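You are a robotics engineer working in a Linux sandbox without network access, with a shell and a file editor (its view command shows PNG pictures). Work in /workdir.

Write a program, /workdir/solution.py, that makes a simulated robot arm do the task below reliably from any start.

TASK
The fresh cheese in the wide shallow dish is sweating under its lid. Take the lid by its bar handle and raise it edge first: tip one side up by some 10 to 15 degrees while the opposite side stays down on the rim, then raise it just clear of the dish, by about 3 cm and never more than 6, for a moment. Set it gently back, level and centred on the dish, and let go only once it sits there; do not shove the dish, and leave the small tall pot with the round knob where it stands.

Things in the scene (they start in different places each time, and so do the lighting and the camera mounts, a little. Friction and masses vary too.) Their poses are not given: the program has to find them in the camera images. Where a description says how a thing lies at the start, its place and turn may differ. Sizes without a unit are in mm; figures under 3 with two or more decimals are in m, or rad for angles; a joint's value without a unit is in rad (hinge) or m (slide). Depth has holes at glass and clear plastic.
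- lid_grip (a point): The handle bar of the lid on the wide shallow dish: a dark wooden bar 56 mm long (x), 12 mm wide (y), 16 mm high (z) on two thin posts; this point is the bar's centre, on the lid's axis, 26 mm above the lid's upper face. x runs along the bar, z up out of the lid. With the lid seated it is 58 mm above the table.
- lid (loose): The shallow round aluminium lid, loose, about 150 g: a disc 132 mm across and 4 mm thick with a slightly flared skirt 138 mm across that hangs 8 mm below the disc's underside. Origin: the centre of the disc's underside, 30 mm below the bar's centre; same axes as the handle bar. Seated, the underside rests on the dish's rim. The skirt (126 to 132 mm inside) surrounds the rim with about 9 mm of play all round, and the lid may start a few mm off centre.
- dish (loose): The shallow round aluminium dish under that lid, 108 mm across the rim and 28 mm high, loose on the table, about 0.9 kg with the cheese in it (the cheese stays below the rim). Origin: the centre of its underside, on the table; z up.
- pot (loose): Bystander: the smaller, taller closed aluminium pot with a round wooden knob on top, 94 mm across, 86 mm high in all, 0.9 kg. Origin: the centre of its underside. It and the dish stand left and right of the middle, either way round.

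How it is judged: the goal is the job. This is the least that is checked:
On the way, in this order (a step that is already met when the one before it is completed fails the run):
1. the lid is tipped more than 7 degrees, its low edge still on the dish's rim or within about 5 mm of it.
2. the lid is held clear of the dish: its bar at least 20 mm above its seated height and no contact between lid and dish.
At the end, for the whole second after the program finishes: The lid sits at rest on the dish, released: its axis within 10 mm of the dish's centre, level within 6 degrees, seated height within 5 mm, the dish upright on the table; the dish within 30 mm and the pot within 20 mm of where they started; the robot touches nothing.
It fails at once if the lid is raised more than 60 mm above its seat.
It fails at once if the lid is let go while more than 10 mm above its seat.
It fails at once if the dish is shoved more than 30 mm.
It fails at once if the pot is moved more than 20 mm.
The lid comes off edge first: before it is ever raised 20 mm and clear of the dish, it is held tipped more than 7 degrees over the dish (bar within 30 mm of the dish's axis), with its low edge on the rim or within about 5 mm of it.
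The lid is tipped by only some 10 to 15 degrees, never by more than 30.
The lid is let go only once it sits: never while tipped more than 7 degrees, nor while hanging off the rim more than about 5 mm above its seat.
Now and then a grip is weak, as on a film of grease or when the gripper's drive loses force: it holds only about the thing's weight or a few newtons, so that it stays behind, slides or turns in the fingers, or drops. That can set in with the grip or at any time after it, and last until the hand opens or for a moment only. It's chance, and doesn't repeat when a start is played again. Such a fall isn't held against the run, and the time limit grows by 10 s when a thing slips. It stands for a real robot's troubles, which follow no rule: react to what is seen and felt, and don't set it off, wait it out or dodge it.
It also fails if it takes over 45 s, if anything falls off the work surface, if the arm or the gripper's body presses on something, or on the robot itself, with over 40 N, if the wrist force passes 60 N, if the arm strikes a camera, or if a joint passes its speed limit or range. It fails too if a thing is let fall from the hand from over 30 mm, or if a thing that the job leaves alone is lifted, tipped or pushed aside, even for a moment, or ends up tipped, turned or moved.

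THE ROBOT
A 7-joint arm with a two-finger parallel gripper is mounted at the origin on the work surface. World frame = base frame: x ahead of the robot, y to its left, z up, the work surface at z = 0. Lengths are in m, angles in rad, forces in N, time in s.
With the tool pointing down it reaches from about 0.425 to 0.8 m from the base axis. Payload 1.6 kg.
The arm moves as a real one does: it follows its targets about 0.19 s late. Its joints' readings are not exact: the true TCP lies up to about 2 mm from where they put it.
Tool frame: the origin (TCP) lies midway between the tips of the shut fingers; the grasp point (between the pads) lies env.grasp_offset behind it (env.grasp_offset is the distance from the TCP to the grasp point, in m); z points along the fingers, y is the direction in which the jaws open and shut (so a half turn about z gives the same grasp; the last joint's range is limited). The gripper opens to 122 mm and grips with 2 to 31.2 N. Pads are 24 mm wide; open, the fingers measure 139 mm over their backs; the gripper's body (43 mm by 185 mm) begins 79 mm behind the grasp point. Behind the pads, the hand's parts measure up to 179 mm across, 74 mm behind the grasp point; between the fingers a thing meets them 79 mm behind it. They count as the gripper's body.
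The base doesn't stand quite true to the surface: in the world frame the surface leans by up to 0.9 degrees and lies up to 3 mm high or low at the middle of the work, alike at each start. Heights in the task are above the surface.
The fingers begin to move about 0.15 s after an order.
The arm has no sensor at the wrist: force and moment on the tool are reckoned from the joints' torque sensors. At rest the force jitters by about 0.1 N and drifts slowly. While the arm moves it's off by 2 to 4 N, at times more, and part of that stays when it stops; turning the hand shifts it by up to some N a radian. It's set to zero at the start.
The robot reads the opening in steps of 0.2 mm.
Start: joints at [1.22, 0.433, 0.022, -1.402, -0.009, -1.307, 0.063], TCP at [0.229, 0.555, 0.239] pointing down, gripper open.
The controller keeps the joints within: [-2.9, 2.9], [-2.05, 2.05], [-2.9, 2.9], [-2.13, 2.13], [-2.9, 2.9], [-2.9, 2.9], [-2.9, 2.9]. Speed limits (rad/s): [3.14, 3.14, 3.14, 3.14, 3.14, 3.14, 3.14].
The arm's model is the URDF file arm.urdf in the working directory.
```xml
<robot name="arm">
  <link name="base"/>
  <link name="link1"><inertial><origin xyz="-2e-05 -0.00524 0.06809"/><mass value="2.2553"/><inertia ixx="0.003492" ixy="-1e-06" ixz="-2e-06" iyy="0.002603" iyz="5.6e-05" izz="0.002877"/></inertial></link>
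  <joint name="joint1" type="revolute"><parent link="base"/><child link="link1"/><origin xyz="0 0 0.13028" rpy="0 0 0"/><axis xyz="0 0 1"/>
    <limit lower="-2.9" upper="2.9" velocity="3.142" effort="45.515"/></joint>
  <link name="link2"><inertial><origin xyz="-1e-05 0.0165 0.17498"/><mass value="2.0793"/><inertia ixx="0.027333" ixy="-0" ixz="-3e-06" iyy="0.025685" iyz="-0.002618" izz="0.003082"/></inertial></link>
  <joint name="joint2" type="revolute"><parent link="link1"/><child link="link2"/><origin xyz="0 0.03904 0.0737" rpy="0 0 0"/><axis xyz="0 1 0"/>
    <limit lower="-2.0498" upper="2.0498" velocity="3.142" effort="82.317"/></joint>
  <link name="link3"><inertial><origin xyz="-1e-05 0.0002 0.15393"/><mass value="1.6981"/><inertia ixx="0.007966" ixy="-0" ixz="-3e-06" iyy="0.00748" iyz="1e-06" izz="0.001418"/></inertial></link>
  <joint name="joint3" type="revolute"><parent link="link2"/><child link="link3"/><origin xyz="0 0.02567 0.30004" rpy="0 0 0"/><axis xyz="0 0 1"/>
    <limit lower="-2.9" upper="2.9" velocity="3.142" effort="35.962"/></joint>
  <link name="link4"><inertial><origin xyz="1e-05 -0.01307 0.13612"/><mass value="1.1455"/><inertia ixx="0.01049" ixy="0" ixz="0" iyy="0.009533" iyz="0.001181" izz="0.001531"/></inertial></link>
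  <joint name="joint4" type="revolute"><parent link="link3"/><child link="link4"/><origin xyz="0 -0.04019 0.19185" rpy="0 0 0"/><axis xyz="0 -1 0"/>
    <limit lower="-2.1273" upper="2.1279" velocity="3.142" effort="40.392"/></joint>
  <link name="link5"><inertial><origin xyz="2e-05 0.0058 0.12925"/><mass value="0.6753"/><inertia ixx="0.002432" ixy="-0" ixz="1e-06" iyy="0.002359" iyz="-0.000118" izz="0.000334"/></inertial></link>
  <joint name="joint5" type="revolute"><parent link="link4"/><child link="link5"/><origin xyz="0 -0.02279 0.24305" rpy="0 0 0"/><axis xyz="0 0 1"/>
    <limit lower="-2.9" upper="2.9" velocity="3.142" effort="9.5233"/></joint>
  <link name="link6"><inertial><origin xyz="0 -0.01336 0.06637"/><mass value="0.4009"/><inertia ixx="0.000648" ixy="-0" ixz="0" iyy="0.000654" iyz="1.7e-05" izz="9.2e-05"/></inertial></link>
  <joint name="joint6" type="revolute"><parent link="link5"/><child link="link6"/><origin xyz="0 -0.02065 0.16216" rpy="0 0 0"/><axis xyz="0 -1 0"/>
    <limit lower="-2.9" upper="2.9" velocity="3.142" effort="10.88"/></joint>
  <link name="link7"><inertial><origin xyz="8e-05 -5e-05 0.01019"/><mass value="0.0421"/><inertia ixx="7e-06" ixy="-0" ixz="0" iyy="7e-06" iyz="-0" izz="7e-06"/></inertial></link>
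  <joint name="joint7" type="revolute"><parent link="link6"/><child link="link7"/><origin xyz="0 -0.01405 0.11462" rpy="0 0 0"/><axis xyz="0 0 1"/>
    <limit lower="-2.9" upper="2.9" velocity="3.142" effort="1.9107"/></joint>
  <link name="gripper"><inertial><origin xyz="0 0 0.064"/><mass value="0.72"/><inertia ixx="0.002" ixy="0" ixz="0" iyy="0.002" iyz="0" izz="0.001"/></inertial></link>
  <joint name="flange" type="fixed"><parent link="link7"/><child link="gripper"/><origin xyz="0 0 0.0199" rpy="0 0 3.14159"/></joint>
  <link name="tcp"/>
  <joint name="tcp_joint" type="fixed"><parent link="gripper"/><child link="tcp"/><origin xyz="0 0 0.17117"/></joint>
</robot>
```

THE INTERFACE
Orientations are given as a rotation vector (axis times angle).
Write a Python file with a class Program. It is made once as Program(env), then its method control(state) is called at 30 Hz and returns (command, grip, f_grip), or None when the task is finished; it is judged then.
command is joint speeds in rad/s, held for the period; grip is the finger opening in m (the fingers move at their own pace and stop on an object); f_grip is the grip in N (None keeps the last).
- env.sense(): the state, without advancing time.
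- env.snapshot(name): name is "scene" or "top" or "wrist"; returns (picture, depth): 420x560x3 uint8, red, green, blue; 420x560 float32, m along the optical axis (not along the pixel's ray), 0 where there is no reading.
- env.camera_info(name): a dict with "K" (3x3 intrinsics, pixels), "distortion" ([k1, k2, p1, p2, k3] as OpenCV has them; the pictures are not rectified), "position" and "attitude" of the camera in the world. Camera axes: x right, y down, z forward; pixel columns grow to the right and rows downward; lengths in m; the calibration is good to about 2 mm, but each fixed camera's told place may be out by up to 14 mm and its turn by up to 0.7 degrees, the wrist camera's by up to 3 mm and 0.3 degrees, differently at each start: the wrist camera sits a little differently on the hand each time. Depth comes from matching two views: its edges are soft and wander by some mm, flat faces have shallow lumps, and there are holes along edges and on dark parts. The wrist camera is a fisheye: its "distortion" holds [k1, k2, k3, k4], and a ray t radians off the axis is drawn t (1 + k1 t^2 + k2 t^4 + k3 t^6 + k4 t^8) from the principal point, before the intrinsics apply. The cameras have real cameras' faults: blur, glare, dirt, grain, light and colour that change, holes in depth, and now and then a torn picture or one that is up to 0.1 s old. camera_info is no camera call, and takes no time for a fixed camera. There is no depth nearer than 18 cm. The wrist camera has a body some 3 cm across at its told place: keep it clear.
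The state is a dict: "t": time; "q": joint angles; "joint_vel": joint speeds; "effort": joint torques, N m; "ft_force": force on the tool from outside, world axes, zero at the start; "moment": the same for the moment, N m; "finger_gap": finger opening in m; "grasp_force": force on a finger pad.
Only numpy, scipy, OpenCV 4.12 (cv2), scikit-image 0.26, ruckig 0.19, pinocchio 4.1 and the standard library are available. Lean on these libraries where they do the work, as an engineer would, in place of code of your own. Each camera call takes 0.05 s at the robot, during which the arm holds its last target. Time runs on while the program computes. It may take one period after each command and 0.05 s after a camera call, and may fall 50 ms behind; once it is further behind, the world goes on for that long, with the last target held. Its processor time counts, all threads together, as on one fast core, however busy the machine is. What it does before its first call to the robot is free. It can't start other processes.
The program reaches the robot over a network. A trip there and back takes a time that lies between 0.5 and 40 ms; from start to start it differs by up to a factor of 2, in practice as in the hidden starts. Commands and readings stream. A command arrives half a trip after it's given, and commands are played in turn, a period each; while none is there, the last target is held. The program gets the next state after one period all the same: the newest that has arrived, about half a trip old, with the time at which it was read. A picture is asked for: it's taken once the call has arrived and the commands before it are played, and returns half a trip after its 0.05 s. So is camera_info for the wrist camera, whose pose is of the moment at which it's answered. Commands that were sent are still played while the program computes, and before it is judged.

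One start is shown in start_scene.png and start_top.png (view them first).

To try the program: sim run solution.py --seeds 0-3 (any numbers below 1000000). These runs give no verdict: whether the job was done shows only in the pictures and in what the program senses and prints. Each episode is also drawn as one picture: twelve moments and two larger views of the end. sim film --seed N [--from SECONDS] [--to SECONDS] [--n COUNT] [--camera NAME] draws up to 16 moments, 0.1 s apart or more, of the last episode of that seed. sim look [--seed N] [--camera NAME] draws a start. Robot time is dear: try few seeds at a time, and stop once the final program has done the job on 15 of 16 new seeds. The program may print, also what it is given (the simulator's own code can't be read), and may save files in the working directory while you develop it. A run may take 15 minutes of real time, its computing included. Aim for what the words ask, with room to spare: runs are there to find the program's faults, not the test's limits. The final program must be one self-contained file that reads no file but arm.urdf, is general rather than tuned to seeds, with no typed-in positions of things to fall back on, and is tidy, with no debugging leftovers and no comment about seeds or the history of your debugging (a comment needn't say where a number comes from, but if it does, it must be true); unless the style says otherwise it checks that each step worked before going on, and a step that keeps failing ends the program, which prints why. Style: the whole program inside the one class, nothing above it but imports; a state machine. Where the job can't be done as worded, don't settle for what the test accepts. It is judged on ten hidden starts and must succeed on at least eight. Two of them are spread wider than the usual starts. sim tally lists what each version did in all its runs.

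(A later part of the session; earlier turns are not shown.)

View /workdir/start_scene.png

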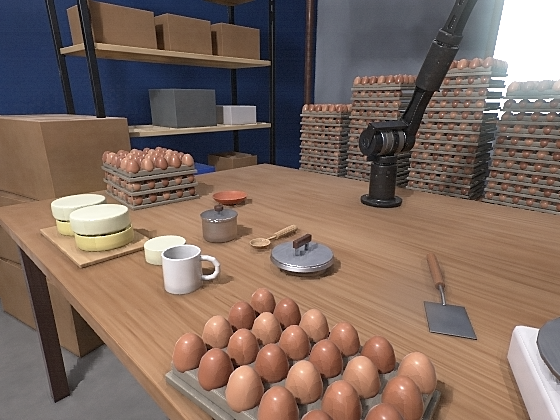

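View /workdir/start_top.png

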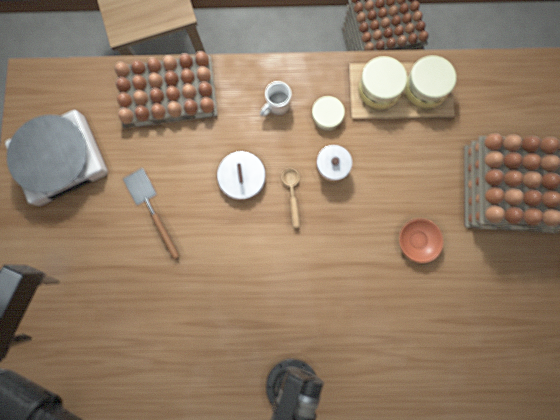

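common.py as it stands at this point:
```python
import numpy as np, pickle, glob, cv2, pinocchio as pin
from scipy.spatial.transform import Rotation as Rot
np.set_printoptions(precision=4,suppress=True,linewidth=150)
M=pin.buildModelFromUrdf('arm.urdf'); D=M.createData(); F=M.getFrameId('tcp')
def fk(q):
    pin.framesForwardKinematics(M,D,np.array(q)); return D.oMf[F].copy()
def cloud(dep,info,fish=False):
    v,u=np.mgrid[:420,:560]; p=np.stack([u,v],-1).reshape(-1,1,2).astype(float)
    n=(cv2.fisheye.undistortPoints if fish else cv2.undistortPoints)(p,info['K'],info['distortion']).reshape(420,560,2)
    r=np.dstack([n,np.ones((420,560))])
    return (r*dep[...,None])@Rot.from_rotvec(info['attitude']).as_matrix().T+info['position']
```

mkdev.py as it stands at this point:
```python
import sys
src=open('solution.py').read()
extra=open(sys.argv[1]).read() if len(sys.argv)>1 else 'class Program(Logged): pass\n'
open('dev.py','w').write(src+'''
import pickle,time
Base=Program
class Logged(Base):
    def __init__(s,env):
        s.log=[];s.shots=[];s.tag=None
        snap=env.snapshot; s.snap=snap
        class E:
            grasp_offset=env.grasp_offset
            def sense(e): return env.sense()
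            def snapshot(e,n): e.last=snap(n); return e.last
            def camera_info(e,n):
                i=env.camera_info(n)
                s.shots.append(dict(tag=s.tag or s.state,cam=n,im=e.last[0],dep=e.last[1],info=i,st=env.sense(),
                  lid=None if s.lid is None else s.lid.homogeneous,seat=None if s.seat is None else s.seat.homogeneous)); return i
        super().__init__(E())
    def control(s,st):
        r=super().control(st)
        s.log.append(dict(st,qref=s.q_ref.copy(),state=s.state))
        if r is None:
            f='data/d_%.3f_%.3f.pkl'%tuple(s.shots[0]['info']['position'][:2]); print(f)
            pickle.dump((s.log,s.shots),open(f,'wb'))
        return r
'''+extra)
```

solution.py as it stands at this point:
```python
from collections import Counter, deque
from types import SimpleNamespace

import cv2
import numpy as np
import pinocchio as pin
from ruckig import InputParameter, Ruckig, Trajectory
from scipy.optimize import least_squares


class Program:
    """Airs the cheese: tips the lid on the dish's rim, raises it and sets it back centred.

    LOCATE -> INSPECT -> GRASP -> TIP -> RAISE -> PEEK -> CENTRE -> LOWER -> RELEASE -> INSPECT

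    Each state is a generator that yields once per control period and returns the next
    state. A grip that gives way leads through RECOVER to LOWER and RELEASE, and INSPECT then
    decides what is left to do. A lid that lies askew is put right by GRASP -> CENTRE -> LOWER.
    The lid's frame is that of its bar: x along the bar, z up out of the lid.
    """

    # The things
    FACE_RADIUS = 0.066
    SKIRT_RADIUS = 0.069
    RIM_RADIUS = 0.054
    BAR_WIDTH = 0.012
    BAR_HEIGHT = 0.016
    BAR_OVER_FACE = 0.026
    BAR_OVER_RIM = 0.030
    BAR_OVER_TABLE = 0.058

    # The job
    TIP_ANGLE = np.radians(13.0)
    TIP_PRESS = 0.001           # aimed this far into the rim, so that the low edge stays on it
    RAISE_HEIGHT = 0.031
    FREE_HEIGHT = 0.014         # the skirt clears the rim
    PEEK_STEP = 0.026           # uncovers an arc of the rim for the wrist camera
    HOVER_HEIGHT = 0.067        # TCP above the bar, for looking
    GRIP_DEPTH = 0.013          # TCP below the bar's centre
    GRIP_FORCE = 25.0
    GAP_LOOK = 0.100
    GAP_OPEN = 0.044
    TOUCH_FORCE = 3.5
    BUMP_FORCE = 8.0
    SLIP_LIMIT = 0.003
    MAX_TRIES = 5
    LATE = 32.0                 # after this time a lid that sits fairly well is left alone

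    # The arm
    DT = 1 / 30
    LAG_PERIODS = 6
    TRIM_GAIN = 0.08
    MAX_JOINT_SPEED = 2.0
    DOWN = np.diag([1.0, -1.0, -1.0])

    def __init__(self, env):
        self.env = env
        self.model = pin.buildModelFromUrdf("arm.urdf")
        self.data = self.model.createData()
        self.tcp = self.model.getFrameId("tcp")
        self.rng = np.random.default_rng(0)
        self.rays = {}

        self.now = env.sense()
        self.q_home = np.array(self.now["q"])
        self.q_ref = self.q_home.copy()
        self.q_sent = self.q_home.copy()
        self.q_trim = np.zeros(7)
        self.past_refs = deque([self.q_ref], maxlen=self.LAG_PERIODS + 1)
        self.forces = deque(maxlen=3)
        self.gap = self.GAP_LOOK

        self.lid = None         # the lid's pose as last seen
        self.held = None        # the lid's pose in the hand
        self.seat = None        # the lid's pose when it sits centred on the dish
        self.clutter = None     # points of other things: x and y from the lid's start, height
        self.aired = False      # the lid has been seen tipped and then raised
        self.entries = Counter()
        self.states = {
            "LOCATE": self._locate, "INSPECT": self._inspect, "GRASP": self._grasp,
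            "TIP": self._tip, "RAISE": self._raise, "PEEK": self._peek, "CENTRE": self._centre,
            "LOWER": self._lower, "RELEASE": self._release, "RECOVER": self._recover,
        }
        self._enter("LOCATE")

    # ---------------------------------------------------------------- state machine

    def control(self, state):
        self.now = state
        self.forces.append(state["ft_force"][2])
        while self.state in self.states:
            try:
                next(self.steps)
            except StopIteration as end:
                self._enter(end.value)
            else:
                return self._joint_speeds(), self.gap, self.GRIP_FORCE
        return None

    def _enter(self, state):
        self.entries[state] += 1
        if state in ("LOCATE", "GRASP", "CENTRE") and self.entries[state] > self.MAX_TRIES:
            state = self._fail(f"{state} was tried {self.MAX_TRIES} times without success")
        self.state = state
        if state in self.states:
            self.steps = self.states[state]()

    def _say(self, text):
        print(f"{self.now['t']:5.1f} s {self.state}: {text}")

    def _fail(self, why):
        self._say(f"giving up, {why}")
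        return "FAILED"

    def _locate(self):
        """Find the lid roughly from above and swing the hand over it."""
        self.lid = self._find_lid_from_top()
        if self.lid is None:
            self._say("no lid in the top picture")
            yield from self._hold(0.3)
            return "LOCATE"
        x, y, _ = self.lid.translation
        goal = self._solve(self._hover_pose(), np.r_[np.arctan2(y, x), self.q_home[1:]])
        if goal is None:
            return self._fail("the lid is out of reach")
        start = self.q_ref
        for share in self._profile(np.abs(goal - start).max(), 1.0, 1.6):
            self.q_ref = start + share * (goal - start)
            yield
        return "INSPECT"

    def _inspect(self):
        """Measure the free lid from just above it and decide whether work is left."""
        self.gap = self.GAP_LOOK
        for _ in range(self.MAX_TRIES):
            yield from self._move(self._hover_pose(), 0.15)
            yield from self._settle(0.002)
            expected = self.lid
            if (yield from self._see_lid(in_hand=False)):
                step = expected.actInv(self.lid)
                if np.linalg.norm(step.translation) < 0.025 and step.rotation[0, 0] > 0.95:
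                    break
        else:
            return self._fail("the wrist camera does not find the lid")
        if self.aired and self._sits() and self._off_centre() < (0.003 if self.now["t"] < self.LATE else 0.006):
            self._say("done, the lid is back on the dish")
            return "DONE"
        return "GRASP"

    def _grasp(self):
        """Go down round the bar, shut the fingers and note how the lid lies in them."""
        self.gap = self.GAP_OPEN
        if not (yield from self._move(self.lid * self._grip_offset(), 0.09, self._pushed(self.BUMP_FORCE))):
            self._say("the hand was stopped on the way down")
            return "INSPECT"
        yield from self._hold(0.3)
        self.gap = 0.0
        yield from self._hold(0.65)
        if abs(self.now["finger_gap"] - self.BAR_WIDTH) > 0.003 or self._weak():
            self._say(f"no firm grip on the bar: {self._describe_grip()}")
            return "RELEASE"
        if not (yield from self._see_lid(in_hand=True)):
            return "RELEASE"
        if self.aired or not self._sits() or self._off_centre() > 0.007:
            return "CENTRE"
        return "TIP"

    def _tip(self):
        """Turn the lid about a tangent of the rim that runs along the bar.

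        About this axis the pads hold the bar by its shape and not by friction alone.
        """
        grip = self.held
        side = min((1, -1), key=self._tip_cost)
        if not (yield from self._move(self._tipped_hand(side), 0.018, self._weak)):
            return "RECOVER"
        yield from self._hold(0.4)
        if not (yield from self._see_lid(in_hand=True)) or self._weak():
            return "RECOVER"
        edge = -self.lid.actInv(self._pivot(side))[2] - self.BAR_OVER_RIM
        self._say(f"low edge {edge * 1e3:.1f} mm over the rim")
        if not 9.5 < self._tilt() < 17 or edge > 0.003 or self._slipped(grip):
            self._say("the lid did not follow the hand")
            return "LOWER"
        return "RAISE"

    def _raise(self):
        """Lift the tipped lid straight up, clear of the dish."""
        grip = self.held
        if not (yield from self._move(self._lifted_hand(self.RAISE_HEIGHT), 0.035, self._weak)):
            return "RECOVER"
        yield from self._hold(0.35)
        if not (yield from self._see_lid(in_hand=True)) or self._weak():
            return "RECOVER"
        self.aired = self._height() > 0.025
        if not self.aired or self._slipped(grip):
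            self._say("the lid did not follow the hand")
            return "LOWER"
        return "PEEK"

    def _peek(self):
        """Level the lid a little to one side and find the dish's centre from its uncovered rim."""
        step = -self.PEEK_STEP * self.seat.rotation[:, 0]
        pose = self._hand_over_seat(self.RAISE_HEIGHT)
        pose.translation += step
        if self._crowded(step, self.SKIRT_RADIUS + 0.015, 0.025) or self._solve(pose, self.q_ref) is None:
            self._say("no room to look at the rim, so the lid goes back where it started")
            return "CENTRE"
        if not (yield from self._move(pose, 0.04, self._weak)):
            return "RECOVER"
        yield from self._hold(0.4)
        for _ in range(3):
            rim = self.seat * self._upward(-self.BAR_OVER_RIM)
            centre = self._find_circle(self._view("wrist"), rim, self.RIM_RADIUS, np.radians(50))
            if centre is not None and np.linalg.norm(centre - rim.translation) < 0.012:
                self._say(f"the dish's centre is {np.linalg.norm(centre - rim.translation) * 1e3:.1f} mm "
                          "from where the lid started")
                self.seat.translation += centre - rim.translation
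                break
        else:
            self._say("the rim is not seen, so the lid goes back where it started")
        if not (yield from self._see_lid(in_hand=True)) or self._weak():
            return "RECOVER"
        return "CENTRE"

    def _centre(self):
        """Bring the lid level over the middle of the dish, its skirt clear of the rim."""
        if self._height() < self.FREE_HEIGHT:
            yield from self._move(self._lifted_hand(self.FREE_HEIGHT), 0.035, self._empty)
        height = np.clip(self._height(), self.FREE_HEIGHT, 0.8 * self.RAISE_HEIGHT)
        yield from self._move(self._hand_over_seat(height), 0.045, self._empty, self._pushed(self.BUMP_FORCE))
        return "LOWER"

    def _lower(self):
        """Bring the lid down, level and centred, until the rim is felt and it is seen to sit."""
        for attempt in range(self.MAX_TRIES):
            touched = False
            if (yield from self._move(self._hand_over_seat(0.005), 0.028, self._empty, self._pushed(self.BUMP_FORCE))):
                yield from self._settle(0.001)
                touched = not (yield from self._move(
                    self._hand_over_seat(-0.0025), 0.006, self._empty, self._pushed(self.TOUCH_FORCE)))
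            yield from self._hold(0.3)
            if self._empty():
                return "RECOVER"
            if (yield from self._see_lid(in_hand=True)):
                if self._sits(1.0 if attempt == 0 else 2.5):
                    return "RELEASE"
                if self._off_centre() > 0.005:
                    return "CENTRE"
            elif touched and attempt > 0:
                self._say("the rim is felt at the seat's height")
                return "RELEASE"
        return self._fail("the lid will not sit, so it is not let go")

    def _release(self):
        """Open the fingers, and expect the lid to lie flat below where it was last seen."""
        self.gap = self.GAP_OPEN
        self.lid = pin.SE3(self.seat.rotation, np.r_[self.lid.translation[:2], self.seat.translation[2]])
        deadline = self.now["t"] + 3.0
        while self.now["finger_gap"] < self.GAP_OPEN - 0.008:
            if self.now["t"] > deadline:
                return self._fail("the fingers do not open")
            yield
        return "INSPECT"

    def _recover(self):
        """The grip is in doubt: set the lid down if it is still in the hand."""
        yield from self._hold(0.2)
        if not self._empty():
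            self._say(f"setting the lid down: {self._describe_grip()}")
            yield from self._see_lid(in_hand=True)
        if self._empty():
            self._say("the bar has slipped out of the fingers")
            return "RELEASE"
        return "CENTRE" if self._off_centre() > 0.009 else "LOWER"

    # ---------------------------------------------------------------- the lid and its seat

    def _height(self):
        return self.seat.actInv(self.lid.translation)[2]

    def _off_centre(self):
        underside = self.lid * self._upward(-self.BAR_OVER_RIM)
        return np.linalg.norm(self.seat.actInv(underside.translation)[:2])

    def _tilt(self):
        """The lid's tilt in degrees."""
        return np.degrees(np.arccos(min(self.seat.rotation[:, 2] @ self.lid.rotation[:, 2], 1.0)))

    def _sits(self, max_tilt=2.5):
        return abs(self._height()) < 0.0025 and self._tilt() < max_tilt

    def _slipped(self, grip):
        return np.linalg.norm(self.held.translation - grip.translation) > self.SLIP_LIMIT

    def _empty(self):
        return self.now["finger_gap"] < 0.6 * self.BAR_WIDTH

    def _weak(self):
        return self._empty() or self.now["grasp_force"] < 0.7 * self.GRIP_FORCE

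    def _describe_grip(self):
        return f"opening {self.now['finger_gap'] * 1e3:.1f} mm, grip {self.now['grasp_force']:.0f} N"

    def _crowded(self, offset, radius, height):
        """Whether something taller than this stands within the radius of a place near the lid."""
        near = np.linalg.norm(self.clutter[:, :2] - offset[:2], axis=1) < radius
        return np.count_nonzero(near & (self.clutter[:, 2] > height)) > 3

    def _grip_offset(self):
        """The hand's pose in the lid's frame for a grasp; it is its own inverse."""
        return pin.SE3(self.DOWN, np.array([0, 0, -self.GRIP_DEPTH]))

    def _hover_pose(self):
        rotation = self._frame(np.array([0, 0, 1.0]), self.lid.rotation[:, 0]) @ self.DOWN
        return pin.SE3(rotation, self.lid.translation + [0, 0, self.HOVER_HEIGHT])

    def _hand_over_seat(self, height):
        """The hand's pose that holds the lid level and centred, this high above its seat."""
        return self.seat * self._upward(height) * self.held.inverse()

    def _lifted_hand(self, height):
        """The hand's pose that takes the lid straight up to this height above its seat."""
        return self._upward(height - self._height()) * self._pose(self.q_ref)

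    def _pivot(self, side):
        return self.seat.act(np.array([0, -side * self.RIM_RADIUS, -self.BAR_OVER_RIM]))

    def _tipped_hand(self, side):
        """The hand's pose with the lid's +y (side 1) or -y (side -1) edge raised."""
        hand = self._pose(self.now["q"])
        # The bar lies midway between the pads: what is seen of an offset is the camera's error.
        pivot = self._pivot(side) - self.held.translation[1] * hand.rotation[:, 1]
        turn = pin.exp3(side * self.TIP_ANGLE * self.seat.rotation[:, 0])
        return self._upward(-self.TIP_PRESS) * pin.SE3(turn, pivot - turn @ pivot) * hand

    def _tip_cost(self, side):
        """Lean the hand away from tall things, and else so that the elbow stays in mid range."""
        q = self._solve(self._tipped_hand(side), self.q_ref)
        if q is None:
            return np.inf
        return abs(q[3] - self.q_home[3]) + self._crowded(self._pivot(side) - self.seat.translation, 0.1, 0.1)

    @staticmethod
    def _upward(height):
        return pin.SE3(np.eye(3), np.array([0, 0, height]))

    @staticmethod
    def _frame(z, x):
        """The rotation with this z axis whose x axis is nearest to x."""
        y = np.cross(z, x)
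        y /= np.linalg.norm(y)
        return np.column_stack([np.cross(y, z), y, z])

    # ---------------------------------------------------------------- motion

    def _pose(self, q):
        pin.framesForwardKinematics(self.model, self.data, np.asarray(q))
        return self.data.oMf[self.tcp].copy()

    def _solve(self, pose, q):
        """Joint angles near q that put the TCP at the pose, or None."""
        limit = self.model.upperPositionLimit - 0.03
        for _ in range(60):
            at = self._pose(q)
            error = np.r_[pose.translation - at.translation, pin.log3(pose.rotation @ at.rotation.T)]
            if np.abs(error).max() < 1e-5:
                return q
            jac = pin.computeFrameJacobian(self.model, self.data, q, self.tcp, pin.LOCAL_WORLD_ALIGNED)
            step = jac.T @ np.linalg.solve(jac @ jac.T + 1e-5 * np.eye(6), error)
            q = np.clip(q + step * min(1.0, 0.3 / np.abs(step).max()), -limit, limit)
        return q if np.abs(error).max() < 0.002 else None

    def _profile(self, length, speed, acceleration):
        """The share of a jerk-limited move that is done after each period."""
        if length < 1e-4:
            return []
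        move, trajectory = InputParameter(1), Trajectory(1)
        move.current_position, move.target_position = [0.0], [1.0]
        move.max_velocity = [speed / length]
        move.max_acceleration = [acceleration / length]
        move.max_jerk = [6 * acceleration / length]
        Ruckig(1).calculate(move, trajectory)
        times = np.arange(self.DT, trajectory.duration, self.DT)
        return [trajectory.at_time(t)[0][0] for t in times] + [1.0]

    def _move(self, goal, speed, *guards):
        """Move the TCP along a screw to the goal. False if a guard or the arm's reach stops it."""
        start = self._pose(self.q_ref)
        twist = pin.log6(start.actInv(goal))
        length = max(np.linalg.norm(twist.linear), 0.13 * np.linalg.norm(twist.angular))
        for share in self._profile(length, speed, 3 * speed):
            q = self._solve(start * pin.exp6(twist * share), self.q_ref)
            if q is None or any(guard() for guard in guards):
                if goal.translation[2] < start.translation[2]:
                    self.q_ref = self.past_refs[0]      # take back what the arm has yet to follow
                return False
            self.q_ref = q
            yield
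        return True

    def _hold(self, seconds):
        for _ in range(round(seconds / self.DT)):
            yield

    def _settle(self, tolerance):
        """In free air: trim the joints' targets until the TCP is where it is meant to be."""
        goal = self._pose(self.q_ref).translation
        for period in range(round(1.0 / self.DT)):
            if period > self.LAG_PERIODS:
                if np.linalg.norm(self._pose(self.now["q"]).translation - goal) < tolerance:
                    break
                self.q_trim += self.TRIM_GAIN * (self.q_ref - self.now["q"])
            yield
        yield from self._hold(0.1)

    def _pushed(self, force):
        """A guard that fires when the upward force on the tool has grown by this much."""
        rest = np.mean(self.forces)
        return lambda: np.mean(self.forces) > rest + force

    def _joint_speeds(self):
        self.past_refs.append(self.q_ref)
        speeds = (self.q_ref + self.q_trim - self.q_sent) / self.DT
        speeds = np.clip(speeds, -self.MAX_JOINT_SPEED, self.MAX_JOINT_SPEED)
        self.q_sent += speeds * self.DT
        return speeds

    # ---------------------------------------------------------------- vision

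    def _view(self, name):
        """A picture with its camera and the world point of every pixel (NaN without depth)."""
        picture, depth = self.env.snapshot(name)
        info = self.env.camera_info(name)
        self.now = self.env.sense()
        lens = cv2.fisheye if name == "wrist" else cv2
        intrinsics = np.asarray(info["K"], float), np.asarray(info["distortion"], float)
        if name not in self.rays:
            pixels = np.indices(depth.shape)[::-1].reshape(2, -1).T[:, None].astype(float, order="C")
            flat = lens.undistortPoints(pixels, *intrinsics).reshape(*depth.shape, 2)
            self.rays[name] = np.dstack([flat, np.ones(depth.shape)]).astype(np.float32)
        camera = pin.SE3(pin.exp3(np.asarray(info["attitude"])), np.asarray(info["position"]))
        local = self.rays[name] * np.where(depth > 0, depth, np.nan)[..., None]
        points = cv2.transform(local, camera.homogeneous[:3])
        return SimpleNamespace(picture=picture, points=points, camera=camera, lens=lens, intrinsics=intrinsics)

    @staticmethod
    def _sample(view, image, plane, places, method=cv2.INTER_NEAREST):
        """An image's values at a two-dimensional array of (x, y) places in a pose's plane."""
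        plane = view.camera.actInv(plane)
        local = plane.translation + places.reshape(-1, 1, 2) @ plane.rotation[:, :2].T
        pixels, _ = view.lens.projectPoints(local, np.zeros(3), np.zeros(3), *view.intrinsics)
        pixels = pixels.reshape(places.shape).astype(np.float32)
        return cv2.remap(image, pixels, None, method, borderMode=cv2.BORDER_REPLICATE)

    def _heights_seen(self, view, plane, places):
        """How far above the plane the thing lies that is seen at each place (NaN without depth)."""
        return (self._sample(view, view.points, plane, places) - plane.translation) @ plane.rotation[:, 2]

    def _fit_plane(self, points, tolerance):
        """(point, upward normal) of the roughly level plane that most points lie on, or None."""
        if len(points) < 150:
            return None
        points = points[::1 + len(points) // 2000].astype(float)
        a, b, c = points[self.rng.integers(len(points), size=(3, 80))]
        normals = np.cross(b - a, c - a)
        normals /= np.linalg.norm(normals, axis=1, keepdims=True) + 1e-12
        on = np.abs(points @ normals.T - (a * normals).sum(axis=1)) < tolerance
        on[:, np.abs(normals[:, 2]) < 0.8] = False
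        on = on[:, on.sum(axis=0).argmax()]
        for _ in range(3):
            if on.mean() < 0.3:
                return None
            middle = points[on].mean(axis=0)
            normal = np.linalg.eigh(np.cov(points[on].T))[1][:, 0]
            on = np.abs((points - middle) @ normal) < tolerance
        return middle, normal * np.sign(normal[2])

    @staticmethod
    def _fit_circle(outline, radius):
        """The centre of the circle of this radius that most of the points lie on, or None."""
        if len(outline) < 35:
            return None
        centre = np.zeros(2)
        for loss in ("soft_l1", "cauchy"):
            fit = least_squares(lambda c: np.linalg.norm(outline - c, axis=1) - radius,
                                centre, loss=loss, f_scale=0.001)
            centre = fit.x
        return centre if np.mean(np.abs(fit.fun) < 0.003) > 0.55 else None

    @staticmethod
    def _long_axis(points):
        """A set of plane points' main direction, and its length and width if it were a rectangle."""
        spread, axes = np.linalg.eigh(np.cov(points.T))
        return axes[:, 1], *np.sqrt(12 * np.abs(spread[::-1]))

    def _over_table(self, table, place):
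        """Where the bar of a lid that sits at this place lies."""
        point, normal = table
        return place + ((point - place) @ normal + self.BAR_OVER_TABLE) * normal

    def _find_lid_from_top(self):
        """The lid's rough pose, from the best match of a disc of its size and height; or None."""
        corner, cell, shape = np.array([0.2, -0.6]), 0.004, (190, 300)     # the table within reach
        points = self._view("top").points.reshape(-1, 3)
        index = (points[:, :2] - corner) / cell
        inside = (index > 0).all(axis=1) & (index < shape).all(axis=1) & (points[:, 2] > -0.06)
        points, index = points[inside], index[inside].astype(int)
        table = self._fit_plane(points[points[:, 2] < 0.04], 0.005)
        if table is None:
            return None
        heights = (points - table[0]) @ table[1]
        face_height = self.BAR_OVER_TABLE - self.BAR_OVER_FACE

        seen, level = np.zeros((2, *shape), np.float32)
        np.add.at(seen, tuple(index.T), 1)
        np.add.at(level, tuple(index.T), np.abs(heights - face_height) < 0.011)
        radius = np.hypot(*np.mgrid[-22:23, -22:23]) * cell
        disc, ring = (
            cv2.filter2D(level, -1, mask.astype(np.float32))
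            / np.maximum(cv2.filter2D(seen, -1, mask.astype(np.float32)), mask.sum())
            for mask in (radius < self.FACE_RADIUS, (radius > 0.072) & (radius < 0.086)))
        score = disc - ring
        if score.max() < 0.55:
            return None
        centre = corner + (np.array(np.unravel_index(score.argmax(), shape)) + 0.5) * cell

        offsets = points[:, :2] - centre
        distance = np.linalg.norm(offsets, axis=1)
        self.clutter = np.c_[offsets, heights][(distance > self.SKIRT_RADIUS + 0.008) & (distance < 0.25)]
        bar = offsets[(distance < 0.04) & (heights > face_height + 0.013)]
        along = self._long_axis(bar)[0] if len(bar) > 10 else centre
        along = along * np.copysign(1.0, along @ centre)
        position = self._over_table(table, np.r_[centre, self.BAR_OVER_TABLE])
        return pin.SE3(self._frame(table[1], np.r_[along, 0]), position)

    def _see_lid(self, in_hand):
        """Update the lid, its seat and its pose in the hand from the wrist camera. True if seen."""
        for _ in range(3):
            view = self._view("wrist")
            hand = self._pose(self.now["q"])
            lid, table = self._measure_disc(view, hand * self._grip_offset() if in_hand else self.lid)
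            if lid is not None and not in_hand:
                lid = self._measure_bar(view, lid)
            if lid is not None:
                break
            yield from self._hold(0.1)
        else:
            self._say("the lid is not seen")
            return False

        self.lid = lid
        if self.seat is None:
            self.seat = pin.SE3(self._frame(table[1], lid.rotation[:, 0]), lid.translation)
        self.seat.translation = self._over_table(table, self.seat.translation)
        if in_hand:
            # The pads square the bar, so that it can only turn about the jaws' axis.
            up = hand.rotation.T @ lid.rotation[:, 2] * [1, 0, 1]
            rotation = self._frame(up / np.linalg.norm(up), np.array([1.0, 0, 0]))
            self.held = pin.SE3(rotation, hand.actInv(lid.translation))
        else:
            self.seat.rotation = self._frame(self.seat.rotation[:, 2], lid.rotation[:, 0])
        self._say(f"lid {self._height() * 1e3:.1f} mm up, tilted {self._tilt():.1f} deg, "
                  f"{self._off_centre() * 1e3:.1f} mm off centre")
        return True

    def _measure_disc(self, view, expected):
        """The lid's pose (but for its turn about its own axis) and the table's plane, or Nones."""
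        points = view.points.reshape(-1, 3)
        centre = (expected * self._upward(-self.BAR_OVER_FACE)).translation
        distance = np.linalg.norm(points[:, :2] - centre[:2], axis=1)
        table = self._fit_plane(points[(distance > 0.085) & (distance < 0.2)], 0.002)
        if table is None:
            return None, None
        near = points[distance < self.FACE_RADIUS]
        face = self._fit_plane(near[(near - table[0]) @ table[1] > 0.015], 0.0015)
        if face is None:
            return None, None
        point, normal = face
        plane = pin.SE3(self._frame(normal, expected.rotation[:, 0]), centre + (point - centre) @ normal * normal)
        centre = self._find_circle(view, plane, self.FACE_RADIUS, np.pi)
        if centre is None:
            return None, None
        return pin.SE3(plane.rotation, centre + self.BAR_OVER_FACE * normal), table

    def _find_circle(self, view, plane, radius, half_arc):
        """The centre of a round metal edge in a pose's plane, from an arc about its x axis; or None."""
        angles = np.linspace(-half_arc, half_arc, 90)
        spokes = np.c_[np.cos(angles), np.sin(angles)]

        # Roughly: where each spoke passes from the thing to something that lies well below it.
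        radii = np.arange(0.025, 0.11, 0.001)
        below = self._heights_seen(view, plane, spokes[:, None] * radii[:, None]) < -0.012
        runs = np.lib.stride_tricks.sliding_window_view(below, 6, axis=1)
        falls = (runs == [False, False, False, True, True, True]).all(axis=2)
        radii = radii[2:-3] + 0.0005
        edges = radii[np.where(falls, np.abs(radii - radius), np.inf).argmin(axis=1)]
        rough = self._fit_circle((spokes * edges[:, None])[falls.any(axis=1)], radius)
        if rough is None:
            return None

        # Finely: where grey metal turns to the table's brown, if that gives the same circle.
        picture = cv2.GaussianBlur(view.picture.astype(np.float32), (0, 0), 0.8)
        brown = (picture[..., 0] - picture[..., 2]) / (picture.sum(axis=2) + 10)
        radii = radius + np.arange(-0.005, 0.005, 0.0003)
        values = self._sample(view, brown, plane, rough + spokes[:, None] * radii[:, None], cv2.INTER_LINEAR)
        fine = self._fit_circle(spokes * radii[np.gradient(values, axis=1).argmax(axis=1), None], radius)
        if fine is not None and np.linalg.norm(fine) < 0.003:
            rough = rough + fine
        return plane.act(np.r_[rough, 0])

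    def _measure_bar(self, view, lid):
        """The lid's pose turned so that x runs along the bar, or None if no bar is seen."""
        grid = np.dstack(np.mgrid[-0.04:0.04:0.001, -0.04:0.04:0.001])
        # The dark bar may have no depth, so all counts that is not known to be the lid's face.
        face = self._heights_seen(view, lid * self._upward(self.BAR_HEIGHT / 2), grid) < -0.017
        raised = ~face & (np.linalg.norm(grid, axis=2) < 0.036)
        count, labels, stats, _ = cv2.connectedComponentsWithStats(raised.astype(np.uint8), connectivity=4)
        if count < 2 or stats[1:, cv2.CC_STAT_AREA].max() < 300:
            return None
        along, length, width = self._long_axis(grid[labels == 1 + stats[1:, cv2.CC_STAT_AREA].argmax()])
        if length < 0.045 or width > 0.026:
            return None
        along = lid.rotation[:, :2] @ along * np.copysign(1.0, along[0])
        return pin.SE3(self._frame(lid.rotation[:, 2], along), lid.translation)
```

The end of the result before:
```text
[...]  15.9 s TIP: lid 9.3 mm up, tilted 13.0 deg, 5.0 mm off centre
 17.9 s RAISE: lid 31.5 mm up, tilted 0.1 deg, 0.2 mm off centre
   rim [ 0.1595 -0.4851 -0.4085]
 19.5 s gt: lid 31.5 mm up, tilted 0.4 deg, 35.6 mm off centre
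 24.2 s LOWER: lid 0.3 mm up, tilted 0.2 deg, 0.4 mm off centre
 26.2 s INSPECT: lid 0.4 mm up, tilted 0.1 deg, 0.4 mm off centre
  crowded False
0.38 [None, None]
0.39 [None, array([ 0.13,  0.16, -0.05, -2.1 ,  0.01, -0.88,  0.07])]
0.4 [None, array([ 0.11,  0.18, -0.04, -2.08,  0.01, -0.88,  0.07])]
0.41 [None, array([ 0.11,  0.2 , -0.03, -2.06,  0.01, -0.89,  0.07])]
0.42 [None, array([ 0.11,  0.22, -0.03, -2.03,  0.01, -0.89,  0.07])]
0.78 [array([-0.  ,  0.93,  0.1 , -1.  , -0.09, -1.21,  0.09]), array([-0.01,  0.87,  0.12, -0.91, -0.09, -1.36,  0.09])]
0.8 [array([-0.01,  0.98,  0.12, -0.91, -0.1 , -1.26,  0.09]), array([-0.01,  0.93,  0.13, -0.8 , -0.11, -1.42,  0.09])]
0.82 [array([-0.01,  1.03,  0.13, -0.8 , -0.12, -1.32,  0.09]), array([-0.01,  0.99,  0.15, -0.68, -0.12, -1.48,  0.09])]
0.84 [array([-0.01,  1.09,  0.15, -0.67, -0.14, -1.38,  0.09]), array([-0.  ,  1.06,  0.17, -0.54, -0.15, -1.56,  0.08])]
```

```bash
cd /workdir; cat > a11.py <<'E'
from common import *
from scipy.optimize import least_squares
for q3 in (-1.4,-1.1,-.9,-.6,-.3,0,.3,.6,.9):
  out=[]
  for q4 in (-2.10,-2.115):
    def f(x):
        T=fk([x[0],x[1],q3,q4,x[2],x[3],0]); return np.r_[T.translation[1],T.translation[2]-.043,T.rotation[:2,2]]
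    o=least_squares(f,[-q3,.5,0,-.8]); x=o.x
    out.append((round(fk([x[0],x[1],q3,q4,x[2],x[3],0]).translation[0],4),x.round(2),round(o.cost,8)))
  print(q3,out)
E
python a11.py
```

```text
-1.4 [(np.float64(0.3515), array([ 0.91,  1.05,  1.18, -1.18]), np.float64(0.0)), (np.float64(0.3451), array([ 0.92,  1.04,  1.18, -1.17]), np.float64(0.0))]
-1.1 [(np.float64(0.3599), array([ 0.86,  0.73,  0.89, -0.88]), np.float64(0.0)), (np.float64(0.3536), array([ 0.87,  0.72,  0.88, -0.87]), np.float64(0.0))]
-0.9 [(np.float64(0.3696), array([ 0.77,  0.59,  0.68, -0.77]), np.float64(0.0)), (np.float64(0.3635), array([ 0.77,  0.58,  0.67, -0.76]), np.float64(0.0))]
-0.6 [(np.float64(0.388), array([ 0.56,  0.46,  0.4 , -0.69]), np.float64(0.0)), (np.float64(0.382), array([ 0.57,  0.45,  0.4 , -0.69]), np.float64(0.0))]
-0.3 [(np.float64(0.4087), array([ 0.32,  0.39,  0.18, -0.67]), np.float64(0.0)), (np.float64(0.4026), array([ 0.33,  0.38,  0.18, -0.67]), np.float64(0.0))]
0 [(np.float64(0.4302), array([ 0.08,  0.36,  0.  , -0.68]), np.float64(0.0)), (np.float64(0.4242), array([ 0.08,  0.35,  0.  , -0.67]), np.float64(0.0))]
0.3 [(np.float64(0.4515), array([-0.17,  0.36, -0.16, -0.7 ]), np.float64(0.0)), (np.float64(0.4455), array([-0.17,  0.35, -0.16, -0.7 ]), np.float64(0.0))]
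0.6 [(np.float64(0.4716), array([-0.41,  0.38, -0.32, -0.74]), np.float64(0.0)), (np.float64(0.4656), array([-0.41,  0.37, -0.31, -0.74]), np.float64(0.0))]
0.9 [(np.float64(0.4895), array([-0.63,  0.44, -0.48, -0.81]), np.float64(0.0)), (np.float64(0.4836), array([-0.63,  0.43, -0.47, -0.8 ]), np.float64(0.0))]
```

```bash
cd /workdir; python - <<'E'
s=open('solution.py').read()
s=s.replace('''        x, y, _ = self.lid.translation
        goal = self._solve(self._hover_pose(), np.r_[np.arctan2(y, x), self.q_home[1:]])
''','''        goal = self._solve(self._hover_pose(), self._posture(self.lid.translation))
''')
s=s.replace('''    def _solve(self, pose, q):''','''    def _posture(self, place):
        """A first guess of the joints. Near the base the elbow swings out, which spares its range."""
        swing = np.interp(np.hypot(*place[:2]), [0.40, 0.53], [1.1, 0.0])
        q = self.q_home + swing * np.array([0.8, 0.0, -1.0, -0.4, 0.7, 0.3, 0.0])
        q[0] += np.arctan2(place[1], place[0]) - self.q_home[0]
        return q

    def _solve(self, pose, q):''')
open('solution.py','w').write(s)
E
cat > sweep.py <<'E'
from common import *
from solution import Program
class E:
    def sense(e): return dict(q=np.array([1.22,.44,.022,-1.402,-.009,-1.307,.063]),finger_gap=.12,t=0)
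for r in (.38,.40,.42,.44,.47,.5,.53,.6,.75,.8,.82):
  out=[];vm=0;q4=0;q7=0
  for az in(-.5,.5):
   for yaw in np.radians([-110,-90,-45,0,45,90,110]):
    p=Program(E()); p.clutter=np.zeros((0,3))
    p.lid=pin.SE3(Rot.from_euler('z',az+yaw).as_matrix(),np.array([r*np.cos(az),r*np.sin(az),.056])); p.seat=p.lid.copy(); p.held=p._grip_offset()
    p.q_ref=p._solve(p._hover_pose(),p._posture(p.lid.translation))
    if p.q_ref is None: out.append('H');continue
    def go(T,v):
        global vm,q4,q7
        g=p._move(T,v)
        try:
            while 1:
                a=p.q_ref;next(g);p.past_refs.append(p.q_ref);vm=max(vm,abs(p.q_ref-a).max()*30);q4=max(q4,abs(p.q_ref[3]));q7=max(q7,abs(p.q_ref[6]))
        except StopIteration as e: p.now['q']=p.q_ref;p.lid=p._pose(p.q_ref)*p.held; return e.value
    ok=[go(p.lid*p._grip_offset(),.09)]
    ok.append(go(p._tipped_hand(min((1,-1),key=p._tip_cost)),.018)); ok.append(go(p._lifted_hand(.031),.035))
    T=p._hand_over_seat(.031);T.translation-=.026*p.seat.rotation[:,0]; ok.append(go(T,.04)); ok.append(go(p._hand_over_seat(.025),.04));ok.append(go(p._hand_over_seat(-.0025),.04))
    out.append(''.join('.' if o else 'X' for o in ok) if not all(ok) else 'ok')
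  print(r,out,round(vm,2),round(q4,2),round(q7,2),p.q_ref if p.q_ref is None else p.q_ref.round(2))
E
python sweep.py; mkdir -p old; mv data/d_* old/; python mkdev.py; sim run dev.py --seeds 10-13,1 | grep -v drawn
```

```text
0.38 ['ok', 'ok', 'ok', '...X..', 'X..X..', 'X.....', 'X.....', 'ok', 'ok', 'ok', '...X..', 'X..X..', 'X.....', 'X.....'] 0.4 2.1 2.35 [ 1.17  0.52 -0.75 -2.1   0.54 -0.72 -2.35]
0.4 ['ok', 'ok', 'ok', 'ok', 'ok', 'ok', 'ok', 'ok', 'ok', 'ok', 'ok', 'ok', 'ok', 'ok'] 0.38 2.1 2.15 [ 0.95  0.43 -0.46 -2.1   0.3  -0.68 -2.13]
0.42 ['ok', 'ok', 'ok', 'ok', 'ok', 'ok', 'ok', 'ok', 'ok', 'ok', 'ok', 'ok', 'ok', 'ok'] 0.38 2.06 2.1 [ 0.87  0.43 -0.37 -2.06  0.24 -0.69 -2.07]
0.44 ['ok', 'ok', 'ok', 'ok', 'ok', 'ok', 'ok', 'ok', 'ok', 'ok', 'ok', 'ok', 'ok', 'ok'] 0.39 2.03 2.05 [ 0.79  0.44 -0.27 -2.03  0.17 -0.7  -2.01]
0.47 ['ok', 'ok', 'ok', 'ok', 'ok', 'ok', 'ok', 'ok', 'ok', 'ok', 'ok', 'ok', 'ok', 'ok'] 0.4 1.98 1.95 [ 0.64  0.44 -0.09 -1.98  0.06 -0.72 -1.9 ]
0.5 ['ok', 'ok', 'ok', 'ok', 'ok', 'ok', 'ok', 'ok', 'ok', 'ok', 'ok', 'ok', 'ok', 'ok'] 0.41 1.94 1.84 [ 0.48  0.45  0.11 -1.94 -0.07 -0.75 -1.79]
0.53 ['ok', 'ok', 'ok', 'ok', 'ok', 'ok', 'ok', 'ok', 'ok', 'ok', 'ok', 'ok', 'ok', 'ok'] 0.42 1.9 1.82 [ 0.31  0.48  0.33 -1.9  -0.21 -0.79 -1.66]
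0.6 ['ok', 'ok', 'ok', 'ok', 'ok', 'ok', 'ok', 'ok', 'ok', 'ok', 'ok', 'ok', 'ok', 'ok'] 0.44 1.71 1.82 [ 0.3   0.59  0.37 -1.71 -0.26 -0.89 -1.64]
0.75 ['ok', 'ok', 'ok', 'ok', 'ok', 'ok', 'ok', 'ok', 'ok', 'ok', 'ok', 'ok', 'ok', 'ok'] 0.52 1.46 1.87 [ 0.31  0.85  0.46 -1.21 -0.37 -1.16 -1.65]
0.8 ['ok', 'ok', 'ok', 'ok', 'ok', 'ok', 'ok', 'ok', 'ok', 'ok', 'ok', 'ok', 'ok', 'ok'] 0.57 1.29 1.9 [ 0.33  0.96  0.49 -0.99 -0.41 -1.28 -1.67]
0.82 ['ok', 'ok', 'ok', 'ok', 'ok', 'ok', 'ok', 'ok', 'ok', 'ok', 'ok', 'ok', 'ok', 'ok'] 0.6 1.21 1.92 [ 0.35  1.01  0.5  -0.88 -0.43 -1.34 -1.69]
seed 10: ran (30.81 s, 0.12 s of it while the program computed)
  peaks (forces smoothed over 0.04 s; joint_speed as a share of its limit): {'wrist_N': 6.31, 'joint_speed': 0.32}
  printed:
      3.2 s INSPECT: lid 0.3 mm up, tilted 0.1 deg, 0.1 mm off centre
      5.6 s GRASP: lid 0.2 mm up, tilted 0.0 deg, 0.7 mm off centre
      8.2 s TIP: lid 8.5 mm up, tilted 12.3 deg, 6.5 mm off centre
      8.2 s TIP: low edge -1.1 mm over the rim
      8.8 s RECOVER: setting the lid down: opening 12.0 mm, grip 11 N
      8.8 s RECOVER: lid 9.2 mm up, tilted 12.9 deg, 5.4 mm off centre
     13.1 s LOWER: lid 0.2 mm up, tilted 0.1 deg, 0.8 mm off centre
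     14.9 s INSPECT: lid 0.3 mm up, tilted 0.1 deg, 0.6 mm off centre
     17.3 s GRASP: lid 0.2 mm up, tilted 0.1 deg, 1.5 mm off centre
     19.9 s TIP: lid 11.0 mm up, tilted 13.0 deg, 1.4 mm off centre
     19.9 s TIP: low edge -0.8 mm over the rim
     21.4 s RAISE: lid 30.8 mm up, tilted 13.1 deg, 1.3 mm off centre
     23.1 s PEEK: the dish's centre is 3.2 mm from where the lid started
     23.1 s PEEK: lid 31.3 mm up, tilted 0.2 deg, 29.1 mm off centre
     27.7 s LOWER: lid 0.2 mm up, tilted 0.0 deg, 0.6 mm off centre
     29.5 s INSPECT: lid 0.3 mm up, tilted 0.1 deg, 0.6 mm off centre
     29.5 s INSPECT: done, the lid is back on the dish
    data/d_0.369_0.004.pkl
seed 11: ran (19.18 s, 0.14 s of it while the program computed)
  peaks (forces smoothed over 0.04 s; joint_speed as a share of its limit): {'wrist_N': 7.09, 'joint_speed': 0.31}
  printed:
      2.7 s INSPECT: lid 0.6 mm up, tilted 0.0 deg, 0.0 mm off centre
      5.2 s GRASP: lid 0.5 mm up, tilted 0.2 deg, 2.2 mm off centre
      7.8 s TIP: lid 11.1 mm up, tilted 12.0 deg, 1.9 mm off centre
      7.8 s TIP: low edge 0.1 mm over the rim
      9.3 s RAISE: lid 31.7 mm up, tilted 12.9 deg, 3.4 mm off centre
     11.0 s PEEK: the dish's centre is 2.5 mm from where the lid started
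     11.0 s PEEK: lid 32.5 mm up, tilted 0.3 deg, 21.3 mm off centre
     16.0 s LOWER: lid 0.4 mm up, tilted 0.2 deg, 1.3 mm off centre
     17.8 s INSPECT: lid 0.6 mm up, tilted 0.0 deg, 1.2 mm off centre
     17.8 s INSPECT: done, the lid is back on the dish
    data/d_0.335_0.010.pkl
seed 12: ran (19.62 s, 0.08 s of it while the program computed)
  peaks (forces smoothed over 0.04 s; joint_speed as a share of its limit): {'wrist_N': 6.93, 'joint_speed': 0.32}
  printed:
      3.6 s INSPECT: lid 0.5 mm up, tilted 0.0 deg, 0.0 mm off centre
      6.0 s GRASP: lid 0.4 mm up, tilted 0.1 deg, 0.7 mm off centre
      8.6 s TIP: lid 10.5 mm up, tilted 12.5 deg, 4.9 mm off centre
      8.6 s TIP: low edge 0.2 mm over the rim
     10.1 s RAISE: lid 30.9 mm up, tilted 13.3 deg, 2.9 mm off centre
     11.8 s PEEK: the dish's centre is 4.1 mm from where the lid started
     11.9 s PEEK: lid 30.6 mm up, tilted 0.2 deg, 30.0 mm off centre
     16.5 s LOWER: lid 0.4 mm up, tilted 0.1 deg, 0.5 mm off centre
     18.3 s INSPECT: lid 0.4 mm up, tilted 0.0 deg, 0.3 mm off centre
     18.3 s INSPECT: done, the lid is back on the dish
    data/d_0.347_0.026.pkl
seed 13: ran (30.87 s, 0.13 s of it while the program computed)
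  peaks (forces smoothed over 0.04 s; joint_speed as a share of its limit): {'wrist_N': 8.54, 'joint_speed': 0.32}
  printed:
      3.3 s INSPECT: lid 0.6 mm up, tilted 0.1 deg, 0.0 mm off centre
      5.8 s GRASP: lid 0.4 mm up, tilted 0.2 deg, 3.5 mm off centre
      8.4 s TIP: lid 10.0 mm up, tilted 11.4 deg, 0.7 mm off centre
      8.6 s RECOVER: setting the lid down: opening 12.2 mm, grip 12 N
      8.7 s RECOVER: lid 9.8 mm up, tilted 11.0 deg, 1.3 mm off centre
     13.1 s LOWER: lid 0.3 mm up, tilted 0.3 deg, 0.5 mm off centre
     14.9 s INSPECT: lid 0.5 mm up, tilted 0.0 deg, 0.4 mm off centre
     17.3 s GRASP: lid 0.4 mm up, tilted 0.1 deg, 1.6 mm off centre
     19.9 s TIP: lid 11.1 mm up, tilted 12.8 deg, 0.9 mm off centre
     19.9 s TIP: low edge -0.2 mm over the rim
     21.4 s RAISE: lid 31.1 mm up, tilted 13.1 deg, 0.3 mm off centre
     23.2 s PEEK: the dish's centre is 3.8 mm from where the lid started
     23.2 s PEEK: lid 31.5 mm up, tilted 0.1 deg, 29.9 mm off centre
     27.7 s LOWER: lid 0.4 mm up, tilted 0.1 deg, 0.9 mm off centre
     29.5 s INSPECT: lid 0.6 mm up, tilted 0.1 deg, 1.0 mm off centre
     29.5 s INSPECT: done, the lid is back on the dish
    data/d_0.366_0.018.pkl
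seed 1: ran (18.82 s, 0.07 s of it while the program computed)
  peaks (forces smoothed over 0.04 s; joint_speed as a share of its limit): {'wrist_N': 7.61, 'joint_speed': 0.31}
  printed:
      2.7 s INSPECT: lid 0.6 mm up, tilted 0.0 deg, 0.0 mm off centre
      5.1 s GRASP: lid 0.4 mm up, tilted 0.4 deg, 0.6 mm off centre
      7.7 s TIP: lid 10.3 mm up, tilted 12.0 deg, 1.8 mm off centre
      7.7 s TIP: low edge -0.1 mm over the rim
      9.2 s RAISE: lid 32.1 mm up, tilted 12.8 deg, 2.0 mm off centre
     10.9 s PEEK: the dish's centre is 4.4 mm from where the lid started
     10.9 s PEEK: lid 31.5 mm up, tilted 0.3 deg, 20.2 mm off centre
     15.8 s LOWER: lid 0.4 mm up, tilted 0.2 deg, 0.5 mm off centre
     17.5 s INSPECT: lid 0.5 mm up, tilted 0.0 deg, 0.8 mm off centre
     17.5 s INSPECT: done, the lid is back on the dish
    data/d_0.328_0.021.pkl
5 run
```

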